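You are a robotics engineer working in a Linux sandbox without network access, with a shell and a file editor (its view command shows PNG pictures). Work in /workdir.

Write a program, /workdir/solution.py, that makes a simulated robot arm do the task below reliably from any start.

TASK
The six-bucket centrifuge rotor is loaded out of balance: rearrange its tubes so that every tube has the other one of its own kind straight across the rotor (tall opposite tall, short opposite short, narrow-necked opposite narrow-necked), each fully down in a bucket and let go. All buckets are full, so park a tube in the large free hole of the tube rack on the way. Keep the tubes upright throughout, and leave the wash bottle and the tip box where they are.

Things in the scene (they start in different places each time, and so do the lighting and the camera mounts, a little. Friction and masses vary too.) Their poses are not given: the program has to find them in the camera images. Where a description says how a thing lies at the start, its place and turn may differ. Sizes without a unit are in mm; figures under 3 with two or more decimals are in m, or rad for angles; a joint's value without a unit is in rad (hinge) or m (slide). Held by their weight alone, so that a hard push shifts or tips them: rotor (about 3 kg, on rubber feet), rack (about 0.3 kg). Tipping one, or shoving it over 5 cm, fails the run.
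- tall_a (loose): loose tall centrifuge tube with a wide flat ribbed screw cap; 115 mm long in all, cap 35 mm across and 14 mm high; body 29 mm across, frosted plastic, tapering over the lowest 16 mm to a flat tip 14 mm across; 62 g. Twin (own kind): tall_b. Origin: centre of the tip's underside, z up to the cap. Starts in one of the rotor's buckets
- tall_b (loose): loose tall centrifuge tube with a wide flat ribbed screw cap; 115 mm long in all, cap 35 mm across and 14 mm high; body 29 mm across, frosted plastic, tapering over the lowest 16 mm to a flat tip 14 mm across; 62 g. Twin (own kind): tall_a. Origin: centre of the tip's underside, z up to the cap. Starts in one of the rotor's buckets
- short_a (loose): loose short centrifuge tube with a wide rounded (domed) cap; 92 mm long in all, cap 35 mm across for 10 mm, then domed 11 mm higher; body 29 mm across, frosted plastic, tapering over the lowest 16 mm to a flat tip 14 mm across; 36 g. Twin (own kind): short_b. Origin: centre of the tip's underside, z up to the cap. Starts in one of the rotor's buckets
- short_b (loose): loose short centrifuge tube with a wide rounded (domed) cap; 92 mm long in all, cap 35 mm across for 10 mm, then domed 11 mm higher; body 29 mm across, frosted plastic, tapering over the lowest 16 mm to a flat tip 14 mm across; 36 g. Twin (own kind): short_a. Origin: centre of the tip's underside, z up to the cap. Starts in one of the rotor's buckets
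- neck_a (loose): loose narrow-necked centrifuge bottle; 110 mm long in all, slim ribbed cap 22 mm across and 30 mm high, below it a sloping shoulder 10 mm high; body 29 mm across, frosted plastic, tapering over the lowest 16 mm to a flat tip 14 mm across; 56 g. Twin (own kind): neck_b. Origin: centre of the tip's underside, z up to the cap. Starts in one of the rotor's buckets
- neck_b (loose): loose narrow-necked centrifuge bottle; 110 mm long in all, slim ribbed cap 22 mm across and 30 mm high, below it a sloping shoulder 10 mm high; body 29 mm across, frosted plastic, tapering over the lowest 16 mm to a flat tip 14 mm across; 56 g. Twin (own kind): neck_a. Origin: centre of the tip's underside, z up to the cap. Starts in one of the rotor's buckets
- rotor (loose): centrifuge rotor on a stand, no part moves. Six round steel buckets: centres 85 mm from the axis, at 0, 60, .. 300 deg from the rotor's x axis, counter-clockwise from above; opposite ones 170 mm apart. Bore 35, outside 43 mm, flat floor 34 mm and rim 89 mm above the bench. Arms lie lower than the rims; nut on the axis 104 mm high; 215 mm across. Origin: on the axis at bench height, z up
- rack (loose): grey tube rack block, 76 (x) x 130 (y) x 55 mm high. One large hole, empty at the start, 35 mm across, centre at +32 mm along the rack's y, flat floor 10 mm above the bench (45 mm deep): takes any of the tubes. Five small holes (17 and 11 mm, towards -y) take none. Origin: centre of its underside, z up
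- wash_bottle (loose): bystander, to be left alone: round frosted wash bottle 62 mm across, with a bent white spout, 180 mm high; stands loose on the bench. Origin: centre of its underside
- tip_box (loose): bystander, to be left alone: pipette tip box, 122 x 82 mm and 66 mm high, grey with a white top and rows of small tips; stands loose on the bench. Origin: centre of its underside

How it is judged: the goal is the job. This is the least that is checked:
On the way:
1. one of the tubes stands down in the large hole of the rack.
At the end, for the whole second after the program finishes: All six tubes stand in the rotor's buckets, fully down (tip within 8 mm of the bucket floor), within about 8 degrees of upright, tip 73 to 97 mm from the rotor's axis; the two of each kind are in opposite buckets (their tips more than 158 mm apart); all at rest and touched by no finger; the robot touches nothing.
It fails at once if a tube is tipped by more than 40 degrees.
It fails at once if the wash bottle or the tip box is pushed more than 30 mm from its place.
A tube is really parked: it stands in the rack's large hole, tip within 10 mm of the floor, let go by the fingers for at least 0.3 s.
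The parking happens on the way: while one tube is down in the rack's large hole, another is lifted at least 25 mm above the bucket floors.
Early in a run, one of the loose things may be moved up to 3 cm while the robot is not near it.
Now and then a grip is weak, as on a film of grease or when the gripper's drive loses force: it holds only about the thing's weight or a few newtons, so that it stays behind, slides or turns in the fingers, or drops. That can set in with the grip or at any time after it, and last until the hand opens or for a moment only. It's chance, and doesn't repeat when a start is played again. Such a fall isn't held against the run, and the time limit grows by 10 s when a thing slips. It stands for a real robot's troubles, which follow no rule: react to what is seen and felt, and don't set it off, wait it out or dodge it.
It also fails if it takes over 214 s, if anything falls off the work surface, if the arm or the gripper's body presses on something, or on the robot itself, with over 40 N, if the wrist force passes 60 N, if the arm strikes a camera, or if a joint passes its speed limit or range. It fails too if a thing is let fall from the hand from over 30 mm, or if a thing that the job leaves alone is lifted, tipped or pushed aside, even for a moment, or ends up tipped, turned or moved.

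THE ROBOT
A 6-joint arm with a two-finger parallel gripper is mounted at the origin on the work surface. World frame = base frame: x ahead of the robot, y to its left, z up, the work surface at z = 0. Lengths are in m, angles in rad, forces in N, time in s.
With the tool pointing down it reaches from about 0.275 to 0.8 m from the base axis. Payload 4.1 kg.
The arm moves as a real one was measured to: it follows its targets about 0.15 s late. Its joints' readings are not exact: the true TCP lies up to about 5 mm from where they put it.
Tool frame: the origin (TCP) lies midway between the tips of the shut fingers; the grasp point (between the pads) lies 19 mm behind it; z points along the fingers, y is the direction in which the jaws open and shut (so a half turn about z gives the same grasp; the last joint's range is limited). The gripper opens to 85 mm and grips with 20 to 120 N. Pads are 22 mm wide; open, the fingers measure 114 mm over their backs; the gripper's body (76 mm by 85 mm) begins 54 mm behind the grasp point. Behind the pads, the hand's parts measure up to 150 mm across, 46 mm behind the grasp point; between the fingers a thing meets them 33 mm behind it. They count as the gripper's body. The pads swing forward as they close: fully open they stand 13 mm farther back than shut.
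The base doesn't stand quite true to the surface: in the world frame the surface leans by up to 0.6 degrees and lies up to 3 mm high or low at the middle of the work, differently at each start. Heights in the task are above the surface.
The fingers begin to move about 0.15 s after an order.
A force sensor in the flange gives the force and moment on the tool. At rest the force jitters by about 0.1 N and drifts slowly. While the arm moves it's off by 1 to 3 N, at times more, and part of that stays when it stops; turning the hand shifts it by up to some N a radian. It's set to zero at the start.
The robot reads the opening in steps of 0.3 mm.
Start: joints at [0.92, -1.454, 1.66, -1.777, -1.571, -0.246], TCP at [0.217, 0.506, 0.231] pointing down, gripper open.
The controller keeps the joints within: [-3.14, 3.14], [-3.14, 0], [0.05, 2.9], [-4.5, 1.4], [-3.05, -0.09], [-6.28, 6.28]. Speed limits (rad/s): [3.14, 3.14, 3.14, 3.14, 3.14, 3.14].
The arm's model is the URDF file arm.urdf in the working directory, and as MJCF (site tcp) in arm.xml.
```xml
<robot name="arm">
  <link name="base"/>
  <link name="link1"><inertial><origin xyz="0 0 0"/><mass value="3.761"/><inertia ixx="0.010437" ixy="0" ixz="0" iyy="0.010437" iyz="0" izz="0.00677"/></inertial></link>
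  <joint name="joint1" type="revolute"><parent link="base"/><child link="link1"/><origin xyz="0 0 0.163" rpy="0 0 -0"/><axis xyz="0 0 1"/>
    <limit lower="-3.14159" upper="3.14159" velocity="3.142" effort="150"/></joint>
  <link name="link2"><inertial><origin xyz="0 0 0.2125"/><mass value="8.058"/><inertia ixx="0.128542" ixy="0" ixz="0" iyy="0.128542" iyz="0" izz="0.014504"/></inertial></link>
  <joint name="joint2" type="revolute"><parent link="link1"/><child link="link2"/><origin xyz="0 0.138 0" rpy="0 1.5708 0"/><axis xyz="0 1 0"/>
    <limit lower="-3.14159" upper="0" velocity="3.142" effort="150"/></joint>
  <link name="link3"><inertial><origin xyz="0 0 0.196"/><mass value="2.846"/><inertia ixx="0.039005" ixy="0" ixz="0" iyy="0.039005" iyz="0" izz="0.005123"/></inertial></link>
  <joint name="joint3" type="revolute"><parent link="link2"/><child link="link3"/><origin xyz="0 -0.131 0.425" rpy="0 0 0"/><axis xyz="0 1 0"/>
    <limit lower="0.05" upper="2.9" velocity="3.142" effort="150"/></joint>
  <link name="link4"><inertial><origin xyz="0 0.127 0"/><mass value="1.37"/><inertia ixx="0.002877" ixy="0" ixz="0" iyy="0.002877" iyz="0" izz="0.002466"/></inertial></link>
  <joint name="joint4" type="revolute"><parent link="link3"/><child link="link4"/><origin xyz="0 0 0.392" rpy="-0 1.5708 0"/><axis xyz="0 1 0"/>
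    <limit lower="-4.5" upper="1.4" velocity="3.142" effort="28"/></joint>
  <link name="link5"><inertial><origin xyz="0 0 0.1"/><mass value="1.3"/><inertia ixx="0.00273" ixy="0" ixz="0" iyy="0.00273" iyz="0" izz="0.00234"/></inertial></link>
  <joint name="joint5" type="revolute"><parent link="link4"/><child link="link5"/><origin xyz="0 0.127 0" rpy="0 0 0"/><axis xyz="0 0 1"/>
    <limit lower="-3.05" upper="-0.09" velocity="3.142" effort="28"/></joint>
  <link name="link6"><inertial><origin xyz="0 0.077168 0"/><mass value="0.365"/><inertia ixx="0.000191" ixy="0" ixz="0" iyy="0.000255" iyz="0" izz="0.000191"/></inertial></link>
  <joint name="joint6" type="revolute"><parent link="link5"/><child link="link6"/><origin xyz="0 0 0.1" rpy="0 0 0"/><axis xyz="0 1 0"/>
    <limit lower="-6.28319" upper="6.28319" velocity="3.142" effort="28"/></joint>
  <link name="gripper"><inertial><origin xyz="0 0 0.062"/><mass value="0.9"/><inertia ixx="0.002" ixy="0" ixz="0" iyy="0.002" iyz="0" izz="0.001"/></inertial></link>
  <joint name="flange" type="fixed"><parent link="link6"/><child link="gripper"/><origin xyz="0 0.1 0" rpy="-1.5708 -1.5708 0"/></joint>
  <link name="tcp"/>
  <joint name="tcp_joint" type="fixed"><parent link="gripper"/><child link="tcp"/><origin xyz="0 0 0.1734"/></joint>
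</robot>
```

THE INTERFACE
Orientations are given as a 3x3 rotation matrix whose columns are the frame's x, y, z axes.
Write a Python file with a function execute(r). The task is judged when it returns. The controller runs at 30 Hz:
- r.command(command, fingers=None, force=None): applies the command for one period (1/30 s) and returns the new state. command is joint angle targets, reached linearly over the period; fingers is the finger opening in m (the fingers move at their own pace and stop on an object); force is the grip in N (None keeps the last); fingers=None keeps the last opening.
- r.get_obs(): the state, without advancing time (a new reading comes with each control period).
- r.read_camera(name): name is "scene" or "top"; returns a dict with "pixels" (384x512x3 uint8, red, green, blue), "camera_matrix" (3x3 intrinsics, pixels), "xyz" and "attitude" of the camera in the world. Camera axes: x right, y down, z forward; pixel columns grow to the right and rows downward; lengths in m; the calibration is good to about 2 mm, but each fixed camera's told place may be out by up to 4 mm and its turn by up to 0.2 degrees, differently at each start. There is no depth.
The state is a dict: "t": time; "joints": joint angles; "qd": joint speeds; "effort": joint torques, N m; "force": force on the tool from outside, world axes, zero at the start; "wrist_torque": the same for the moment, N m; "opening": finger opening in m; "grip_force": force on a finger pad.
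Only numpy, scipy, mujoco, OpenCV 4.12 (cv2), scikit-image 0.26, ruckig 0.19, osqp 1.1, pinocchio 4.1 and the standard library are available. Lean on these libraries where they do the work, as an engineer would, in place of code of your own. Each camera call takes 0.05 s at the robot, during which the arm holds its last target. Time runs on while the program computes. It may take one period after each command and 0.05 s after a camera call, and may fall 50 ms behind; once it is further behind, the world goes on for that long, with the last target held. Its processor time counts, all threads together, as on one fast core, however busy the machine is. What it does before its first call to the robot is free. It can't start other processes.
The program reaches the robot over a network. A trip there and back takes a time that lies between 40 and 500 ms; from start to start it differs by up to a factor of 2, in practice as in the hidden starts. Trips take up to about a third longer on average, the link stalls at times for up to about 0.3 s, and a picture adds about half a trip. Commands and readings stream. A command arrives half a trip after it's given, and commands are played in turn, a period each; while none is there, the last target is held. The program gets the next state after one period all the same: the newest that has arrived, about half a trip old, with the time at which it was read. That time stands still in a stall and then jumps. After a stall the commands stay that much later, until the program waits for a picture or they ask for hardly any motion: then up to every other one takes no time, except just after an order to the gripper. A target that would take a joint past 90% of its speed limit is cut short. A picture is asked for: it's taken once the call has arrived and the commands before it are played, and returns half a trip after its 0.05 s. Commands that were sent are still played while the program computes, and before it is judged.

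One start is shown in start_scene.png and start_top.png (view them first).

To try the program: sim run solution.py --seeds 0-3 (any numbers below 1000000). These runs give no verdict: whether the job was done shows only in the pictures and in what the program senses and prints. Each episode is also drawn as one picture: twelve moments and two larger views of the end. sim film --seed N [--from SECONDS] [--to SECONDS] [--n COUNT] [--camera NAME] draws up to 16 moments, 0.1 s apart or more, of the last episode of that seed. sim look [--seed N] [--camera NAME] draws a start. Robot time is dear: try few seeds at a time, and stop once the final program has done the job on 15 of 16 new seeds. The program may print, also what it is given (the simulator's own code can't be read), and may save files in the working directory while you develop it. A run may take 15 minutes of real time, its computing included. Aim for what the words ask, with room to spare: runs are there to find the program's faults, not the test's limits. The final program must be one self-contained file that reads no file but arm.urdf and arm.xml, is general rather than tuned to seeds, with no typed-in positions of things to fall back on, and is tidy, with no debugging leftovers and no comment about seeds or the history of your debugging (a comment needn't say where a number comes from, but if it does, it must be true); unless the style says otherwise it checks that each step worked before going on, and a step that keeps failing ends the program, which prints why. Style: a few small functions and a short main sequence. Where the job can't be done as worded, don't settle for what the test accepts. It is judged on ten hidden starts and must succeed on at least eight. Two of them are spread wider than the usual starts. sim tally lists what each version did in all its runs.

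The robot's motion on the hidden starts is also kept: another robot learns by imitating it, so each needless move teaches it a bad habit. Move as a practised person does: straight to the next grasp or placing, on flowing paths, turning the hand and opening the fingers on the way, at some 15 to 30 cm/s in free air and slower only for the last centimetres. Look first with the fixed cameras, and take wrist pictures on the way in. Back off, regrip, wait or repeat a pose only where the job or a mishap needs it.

View /workdir/start_scene.png

View /workdir/start_top.png

```bash
cd /workdir; ls -la; cat arm.xml; sim --help; sim run --help; sim look --help; sim film --help; nproc; which python python3
```

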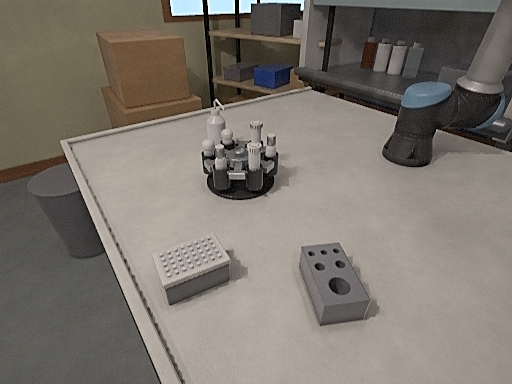

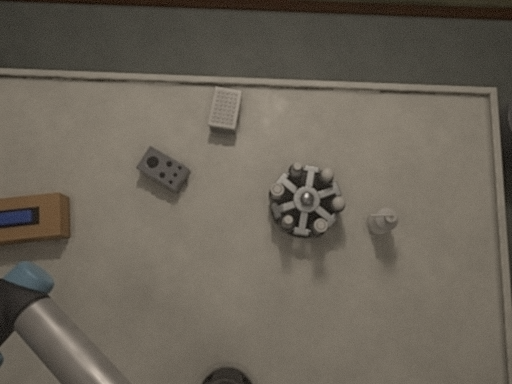

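```text
total 540
drwxr-xr-x  3 agent agent   4096 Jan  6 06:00 .
drwxr-xr-x 23 root  root    4096 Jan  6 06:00 ..
-rw-r--r--  1 agent agent   2853 Jan  1  1970 arm.urdf
-rw-r--r--  1 agent agent   1908 Jan  1  1970 arm.xml
drwxr-xr-x  2 agent agent   4096 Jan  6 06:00 pics
-rw-r--r--  1 agent agent 277366 Jan  1  1970 start_scene.png
-rw-r--r--  1 agent agent 250476 Jan  1  1970 start_top.png
<mujoco model="arm">
  <compiler angle="radian" eulerseq="XYZ"/>
  <worldbody>
    <body name="link1" pos="0 0 0.163" euler="0 0 -0">
      <joint name="joint1" axis="0 0 1" range="-3.14159 3.14159" armature="2.92"/>
      <inertial pos="0 0 0" mass="3.761" fullinertia="0.010437 0.010437 0.00677 0 0 0"/>
      <body name="link2" pos="0 0.138 0" euler="0 1.5708 0">
        <joint name="joint2" axis="0 1 0" range="-3.14159 0" armature="2.92"/>
        <inertial pos="0 0 0.2125" mass="8.058" fullinertia="0.128542 0.128542 0.014504 0 0 0"/>
        <body name="link3" pos="0 -0.131 0.425" euler="0 0 0">
          <joint name="joint3" axis="0 1 0" range="0.05 2.9" armature="2.59"/>
          <inertial pos="0 0 0.196" mass="2.846" fullinertia="0.039005 0.039005 0.005123 0 0 0"/>
          <body name="link4" pos="0 0 0.392" euler="-0 1.5708 0">
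            <joint name="joint4" axis="0 1 0" range="-4.5 1.4" armature="0.302"/>
            <inertial pos="0 0.127 0" mass="1.37" fullinertia="0.002877 0.002877 0.002466 0 0 0"/>
            <body name="link5" pos="0 0.127 0" euler="0 0 0">
              <joint name="joint5" axis="0 0 1" range="-3.05 -0.09" armature="0.297"/>
              <inertial pos="0 0 0.1" mass="1.3" fullinertia="0.00273 0.00273 0.00234 0 0 0"/>
              <body name="link6" pos="0 0 0.1" euler="0 0 0">
                <joint name="joint6" axis="0 1 0" range="-6.28319 6.28319" armature="0.292"/>
                <inertial pos="0 0.077168 0" mass="0.365" fullinertia="0.000191 0.000255 0.000191 0 0 0"/>
                <body name="gripper" pos="0 0.1 0" euler="-1.5708 -1.5708 0">
                  <inertial pos="0 0 0.062" mass="0.9" diaginertia="0.002 0.002 0.001"/>
                  <site name="tcp" pos="0 0 0.1734"/>
                </body>
              </body>
            </body>
          </body>
        </body>
      </body>
    </body>
  </worldbody>
</mujoco>usage: sim [-h] {run,look,film,tally} ...

positional arguments:
  {run,look,film,tally}

options:
  -h, --help            show this help message and exit
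usage: sim run [-h] [--seeds SEEDS] [--film] program

positional arguments:
  program

options:
  -h, --help     show this help message and exit
  --seeds SEEDS
  --film
usage: sim look [-h] [--seed SEED] [--camera CAMERA]

options:
  -h, --help       show this help message and exit
  --seed SEED
  --camera CAMERA
usage: sim film [-h] [--seed SEED] [--from START] [--to STOP] [--n N]
                [--camera CAMERA]

options:
  -h, --help       show this help message and exit
  --seed SEED
  --from START
  --to STOP
  --n N
  --camera CAMERA
4
/bin/python
/bin/python3
```

```bash
cd /workdir; mkdir -p dev data; cat > dev/cap.py <<'E'
import numpy as np, pickle, time, os
def execute(r):
    out={'obs':r.get_obs()}
    for n in ('scene','top'):
        out[n]=[]
        for k in range(2):
            out[n].append(r.read_camera(n)); print(n,r.get_obs()['t'])
    i=len(os.listdir('/workdir/data'))
    pickle.dump(out,open('/workdir/data/c%d.pkl'%int(abs(out['top'][0]['xyz'][0])*1e7),'wb'))
    print('id',int(abs(out['top'][0]['xyz'][0])*1e7))
    print(out['obs'])
    for n in ('scene','top'):
        print({k:v for k,v in out[n][0].items() if k!='pixels'})
E
time sim run dev/cap.py --seeds 0-1; ls data pics; sim look --seed 2; ls pics; python -c "import mujoco;print(mujoco.__version__)"; pip list 2>/dev/null
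```

```text
seed 0: ran (3.28 s)
  peaks (forces smoothed over 0.04 s; joint_speed as a share of its limit): {'wrist_N': 0.02, 'joint_speed': 0.0}
  printed:
    scene 0.3333
    scene 0.8583
    top 1.325
    top 1.8333
    id 2802086
    {'t': 0.0, 'joints': array([ 0.919896, -1.4535  ,  1.660008, -1.777296, -1.5708  , -0.246108]), 'qd': array([ 8.83296922e-04, -5.48052147e-04, -1.69393266e-03, -9.10753365e-04,
           -1.13759261e-03, -2.07341108e-06]), 'effort': array([ 4.95146390e-03, -2.81988240e+01, -2.26070259e+01, -2.54502040e+00,
           -1.03557509e-02,  1.82247042e-02]), 'force': array([0., 0., 0.]), 'wrist_torque': array([-7.80787127e-05, -1.09859243e-03,  6.64549987e-04]), 'grip_force': 0.0, 'opening': 0.085544}
    {'camera_matrix': array([[294.23707492,   0.        , 254.48877294],
           [  0.        , 294.23707492, 190.85826574],
           [  0.        ,   0.        ,   1.        ]]), 'xyz': array([0.92221417, 0.401379  , 0.49031287]), 'attitude': array([[-0.79280648,  0.35647537, -0.49435129],
           [ 0.60938029,  0.47781586, -0.63273033],
           [ 0.01065611, -0.80288063, -0.59604457]])}
    {'camera_matrix': array([[469.35468559,   0.        , 259.92076409],
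           [  0.        , 469.35468559, 187.85988121],
           [  0.        ,   0.        ,   1.        ]]), 'xyz': array([ 0.28020864, -0.08944064,  1.35464343]), 'attitude': array([[-0.021096  , -0.97654073,  0.2142969 ],
           [-0.99974818,  0.02224523,  0.00295238],
           [-0.00765021, -0.21418065, -0.97676411]])}
seed 1: ran (4.03 s)
  peaks (forces smoothed over 0.04 s; joint_speed as a share of its limit): {'wrist_N': 0.02, 'joint_speed': 0.0}
  printed:
    scene 0.4583
    scene 1.0833
    top 1.825
    top 2.4917
    id 2754553
    {'t': 0.0, 'joints': array([ 0.919896, -1.4535  ,  1.659996, -1.777296, -1.5708  , -0.246096]), 'qd': array([-0.00014   ,  0.00034851, -0.00173299,  0.00031111,  0.00197935,
            0.00158224]), 'effort': array([ -0.22455779, -27.87903413, -22.64255473,  -2.55428182,
             0.03528781,   0.04244532]), 'force': array([0., 0., 0.]), 'wrist_torque': array([0.01273331, 0.00848838, 0.00479805]), 'grip_force': 0.0, 'opening': 0.085544}
    {'camera_matrix': array([[294.23707492,   0.        , 254.48877294],
           [  0.        , 294.23707492, 190.85826574],
           [  0.        ,   0.        ,   1.        ]]), 'xyz': array([0.92817133, 0.38009111, 0.44672514]), 'attitude': array([[-0.76896985,  0.35781566, -0.52976723],
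           [ 0.6391761 ,  0.44562674, -0.62679401],
           [ 0.01180173, -0.82060024, -0.57138075]])}
    {'camera_matrix': array([[469.35468559,   0.        , 259.92076409],
           [  0.        , 469.35468559, 187.85988121],
           [  0.        ,   0.        ,   1.        ]]), 'xyz': array([ 0.27545536, -0.07164717,  1.37755105]), 'attitude': array([[-0.03731279, -0.97661714,  0.21172323],
           [-0.99928352,  0.03780936, -0.00170403],
           [-0.00634094, -0.21163512, -0.97732818]])}
2 run
data:
c2754553.pkl
c2802086.pkl

pics:
picture: /workdir/pics/look_1.png
look_1.png
3.10.0

real	0m19.252s
user	0m0.043s
sys	0m0.017s
```

```bash
cd /workdir; sed -i 's/; print(n,r.get_obs.*//; /print(out/d; /print({k/s/print.*/pass/' dev/cap.py; sim run dev/cap.py --seeds 2-15 | grep -E "seed|id" > dev/ids.txt; cat dev/ids.txt
python - <<'E'
import re,os
t=open('/workdir/dev/ids.txt').read()
m=re.findall(r'seed (\d+).*\n.*id (\d+)',t)+[('0','2802086'),('1','2754553')]
for s,i in m: os.rename(f'/workdir/data/c{i}.pkl',f'/workdir/data/s{s}.pkl')
import pickle,cv2,numpy as np
D=[pickle.load(open(f'/workdir/data/s{s}.pkl','rb')) for s in range(16)]
for n in ('top','scene'):
    ims=[d[n][0]['pixels'][...,::-1] for d in D]
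    cv2.imwrite(f'/workdir/pics/all_{n}.png',np.vstack([np.hstack(ims[i*4:i*4+4]) for i in range(4)]))
E
```

View /workdir/pics/all_top.png

View /workdir/pics/all_scene.png

```text
seed 2: ran (3.97 s)
    id 2711399
seed 3: ran (4.28 s)
    id 2742174
seed 4: ran (4.01 s)
    id 2742993
seed 5: ran (3.18 s)
    id 2750369
seed 6: ran (3.98 s)
    id 3122952
seed 7: ran (4.04 s)
    id 2572920
seed 8: ran (3.38 s)
    id 2991444
seed 9: ran (3.29 s)
    id 2822748
seed 10: ran (3.28 s)
    id 3100476
seed 11: ran (3.6 s)
    id 2665846
seed 12: ran (3.63 s)
    id 2744577
seed 13: ran (3.98 s)
    id 3070113
seed 14: ran (3.83 s)
    id 2890271
seed 15: ran (3.39 s)
    id 2677612
```

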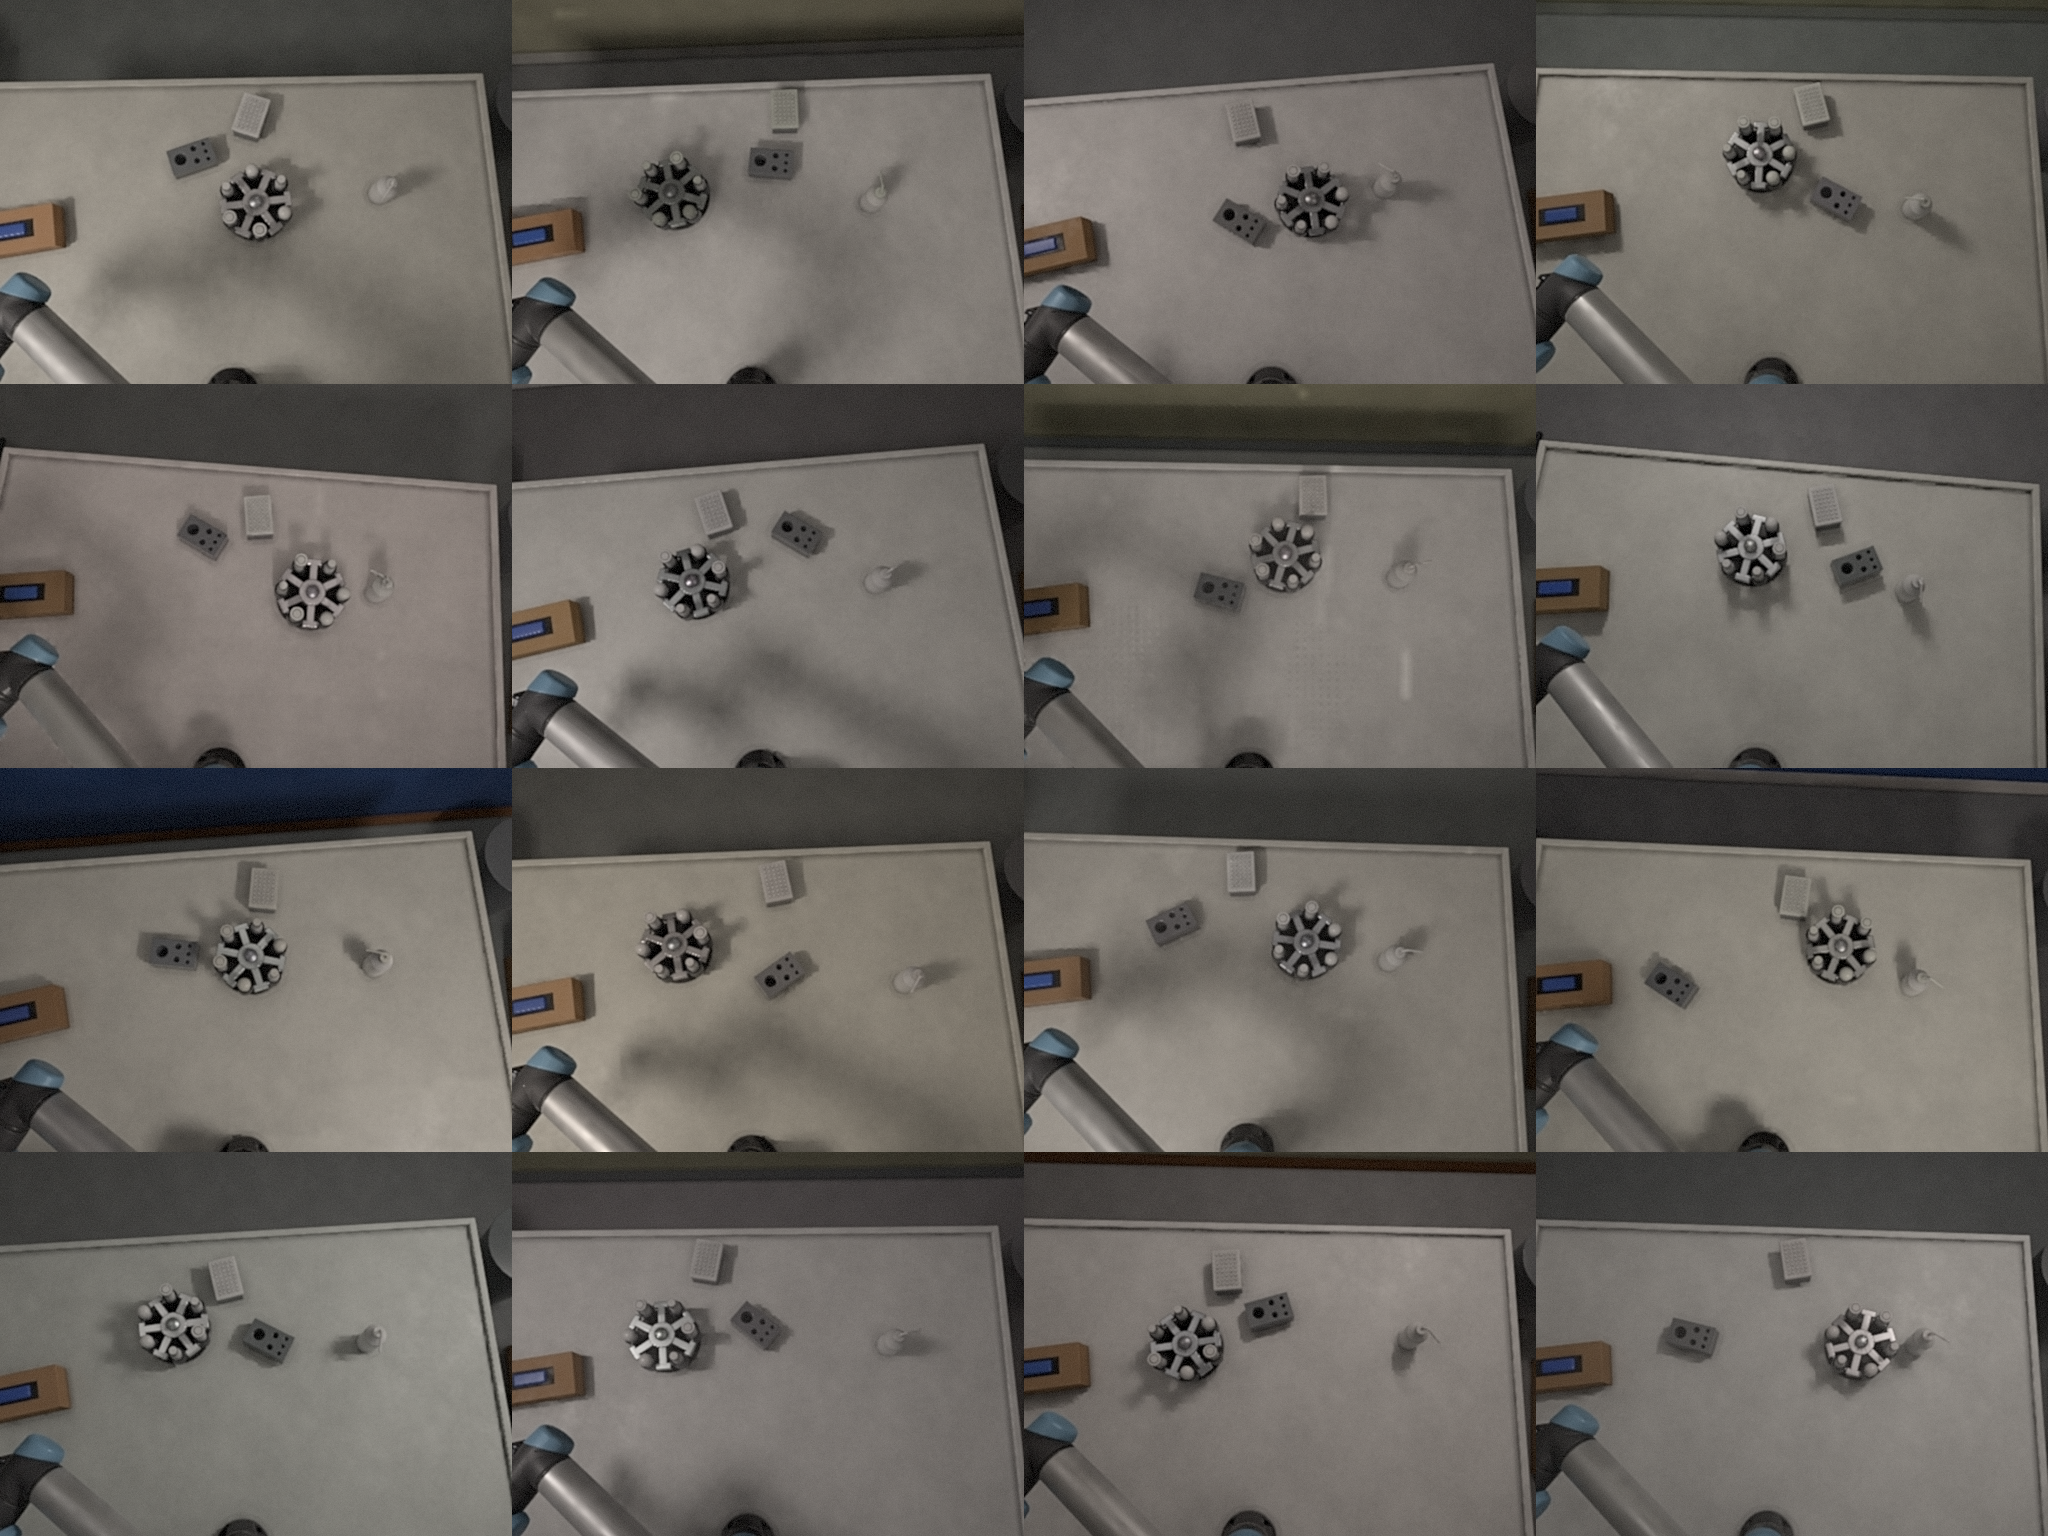

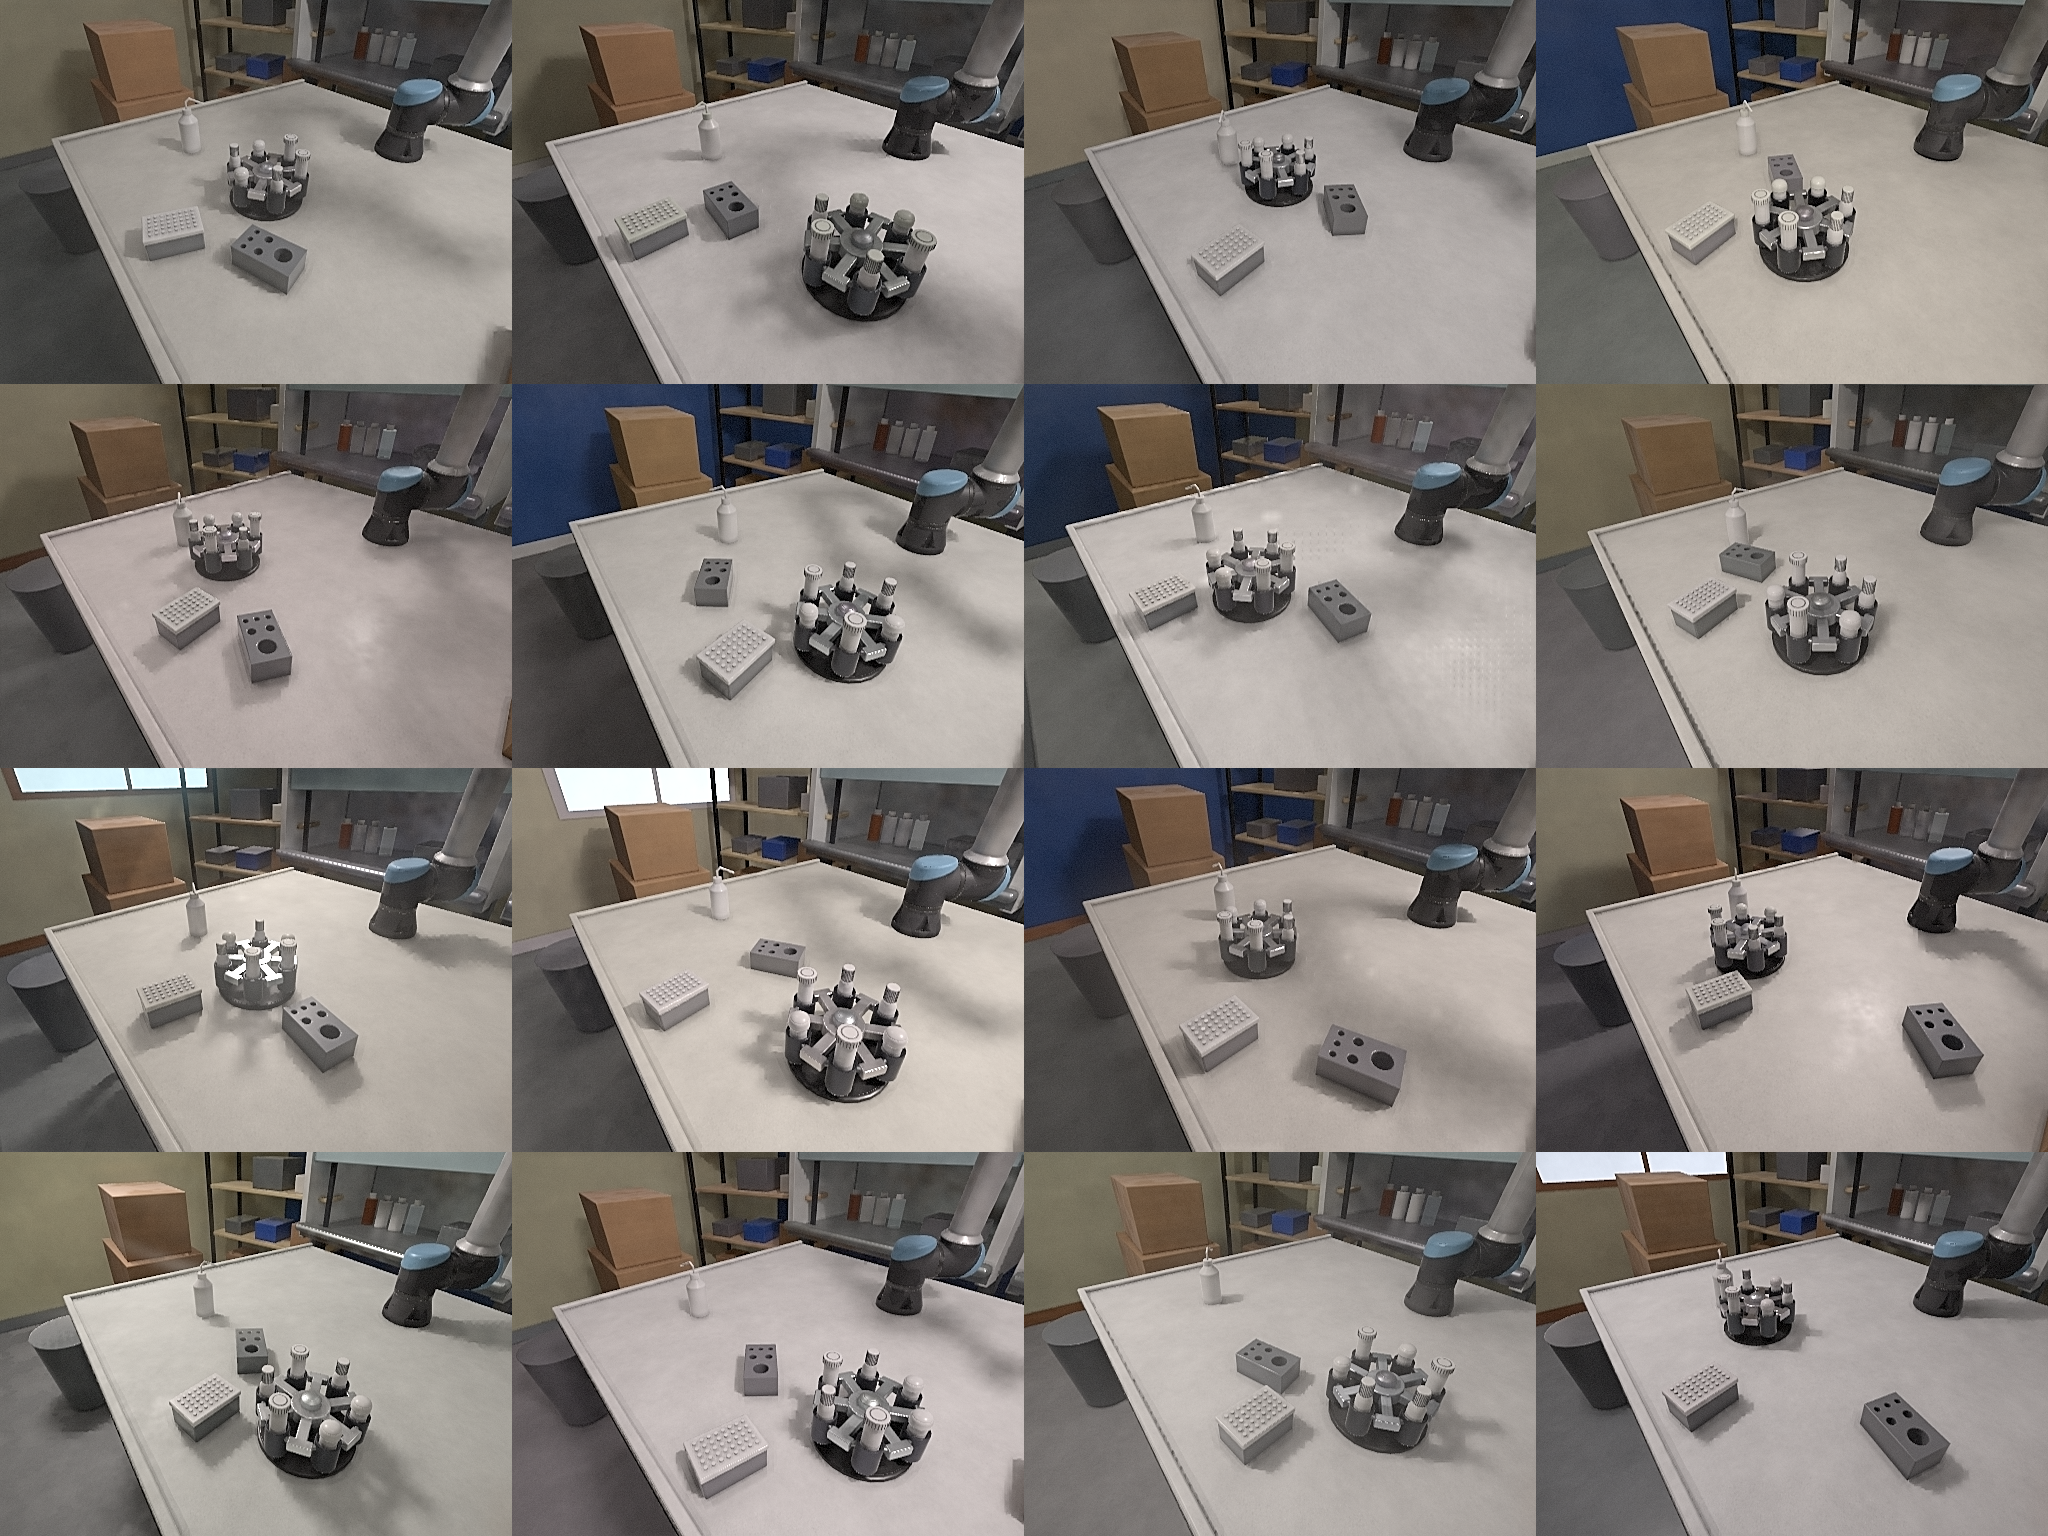

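```bash
cd /workdir; python - <<'E'
import pickle,cv2,numpy as np
D=[pickle.load(open(f'/workdir/data/s{s}.pkl','rb')) for s in range(16)]
def crop(s,n,x,y,h):
    im=np.mean([k['pixels'] for k in D[s][n]],0)[...,::-1]
    return cv2.resize(np.clip(im[y-h:y+h,x-h:x+h]*(1.5 if n=='top' else 1.1),0,255).astype('u1'),(640,640),interpolation=cv2.INTER_CUBIC)
a=np.hstack([crop(9,'scene',335,265,75),crop(4,'scene',226,160,50),crop(8,'scene',256,195,55)])
b=np.hstack([crop(9,'top',163,177,48),crop(4,'top',312,207,48),crop(8,'top',250,188,48)])
cv2.imwrite('pics/z.png',np.vstack([a,b]))
for d in D: print(d['scene'][0]['xyz'].round(3),d['top'][0]['xyz'].round(3), [np.std(d[n][0]['pixels'].astype(float)-d[n][1]['pixels']).round(2) for n in ('top','scene')])
E
```

View /workdir/pics/z.png

```text
[0.922 0.401 0.49 ] [ 0.28  -0.089  1.355] [np.float64(3.49), np.float64(3.44)]
[0.928 0.38  0.447] [ 0.275 -0.072  1.378] [np.float64(3.76), np.float64(3.67)]
[0.941 0.407 0.475] [ 0.271 -0.065  1.379] [np.float64(3.69), np.float64(3.44)]
[0.936 0.391 0.477] [ 0.274 -0.075  1.374] [np.float64(3.53), np.float64(3.45)]
[0.94  0.419 0.472] [ 0.274 -0.082  1.382] [np.float64(3.6), np.float64(3.36)]
[0.928 0.386 0.476] [ 0.275 -0.072  1.365] [np.float64(3.76), np.float64(3.82)]
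[0.927 0.394 0.479] [ 0.312 -0.089  1.37 ] [np.float64(3.73), np.float64(3.46)]
[0.913 0.383 0.455] [ 0.257 -0.091  1.357] [np.float64(3.47), np.float64(3.2)]
[0.955 0.402 0.446] [ 0.299 -0.061  1.371] [np.float64(4.64), np.float64(3.06)]
[0.934 0.412 0.454] [ 0.282 -0.068  1.379] [np.float64(3.59), np.float64(3.01)]
[0.929 0.405 0.471] [ 0.31  -0.083  1.387] [np.float64(3.72), np.float64(3.7)]
[0.915 0.422 0.469] [ 0.267 -0.075  1.381] [np.float64(3.86), np.float64(3.51)]
[0.925 0.41  0.485] [ 0.274 -0.057  1.366] [np.float64(3.53), np.float64(3.19)]
[0.951 0.401 0.474] [ 0.307 -0.079  1.381] [np.float64(3.7), np.float64(3.17)]
[0.939 0.394 0.465] [ 0.289 -0.068  1.37 ] [np.float64(3.83), np.float64(3.04)]
[0.924 0.376 0.46 ] [ 0.268 -0.078  1.375] [np.float64(3.52), np.float64(3.39)]
```

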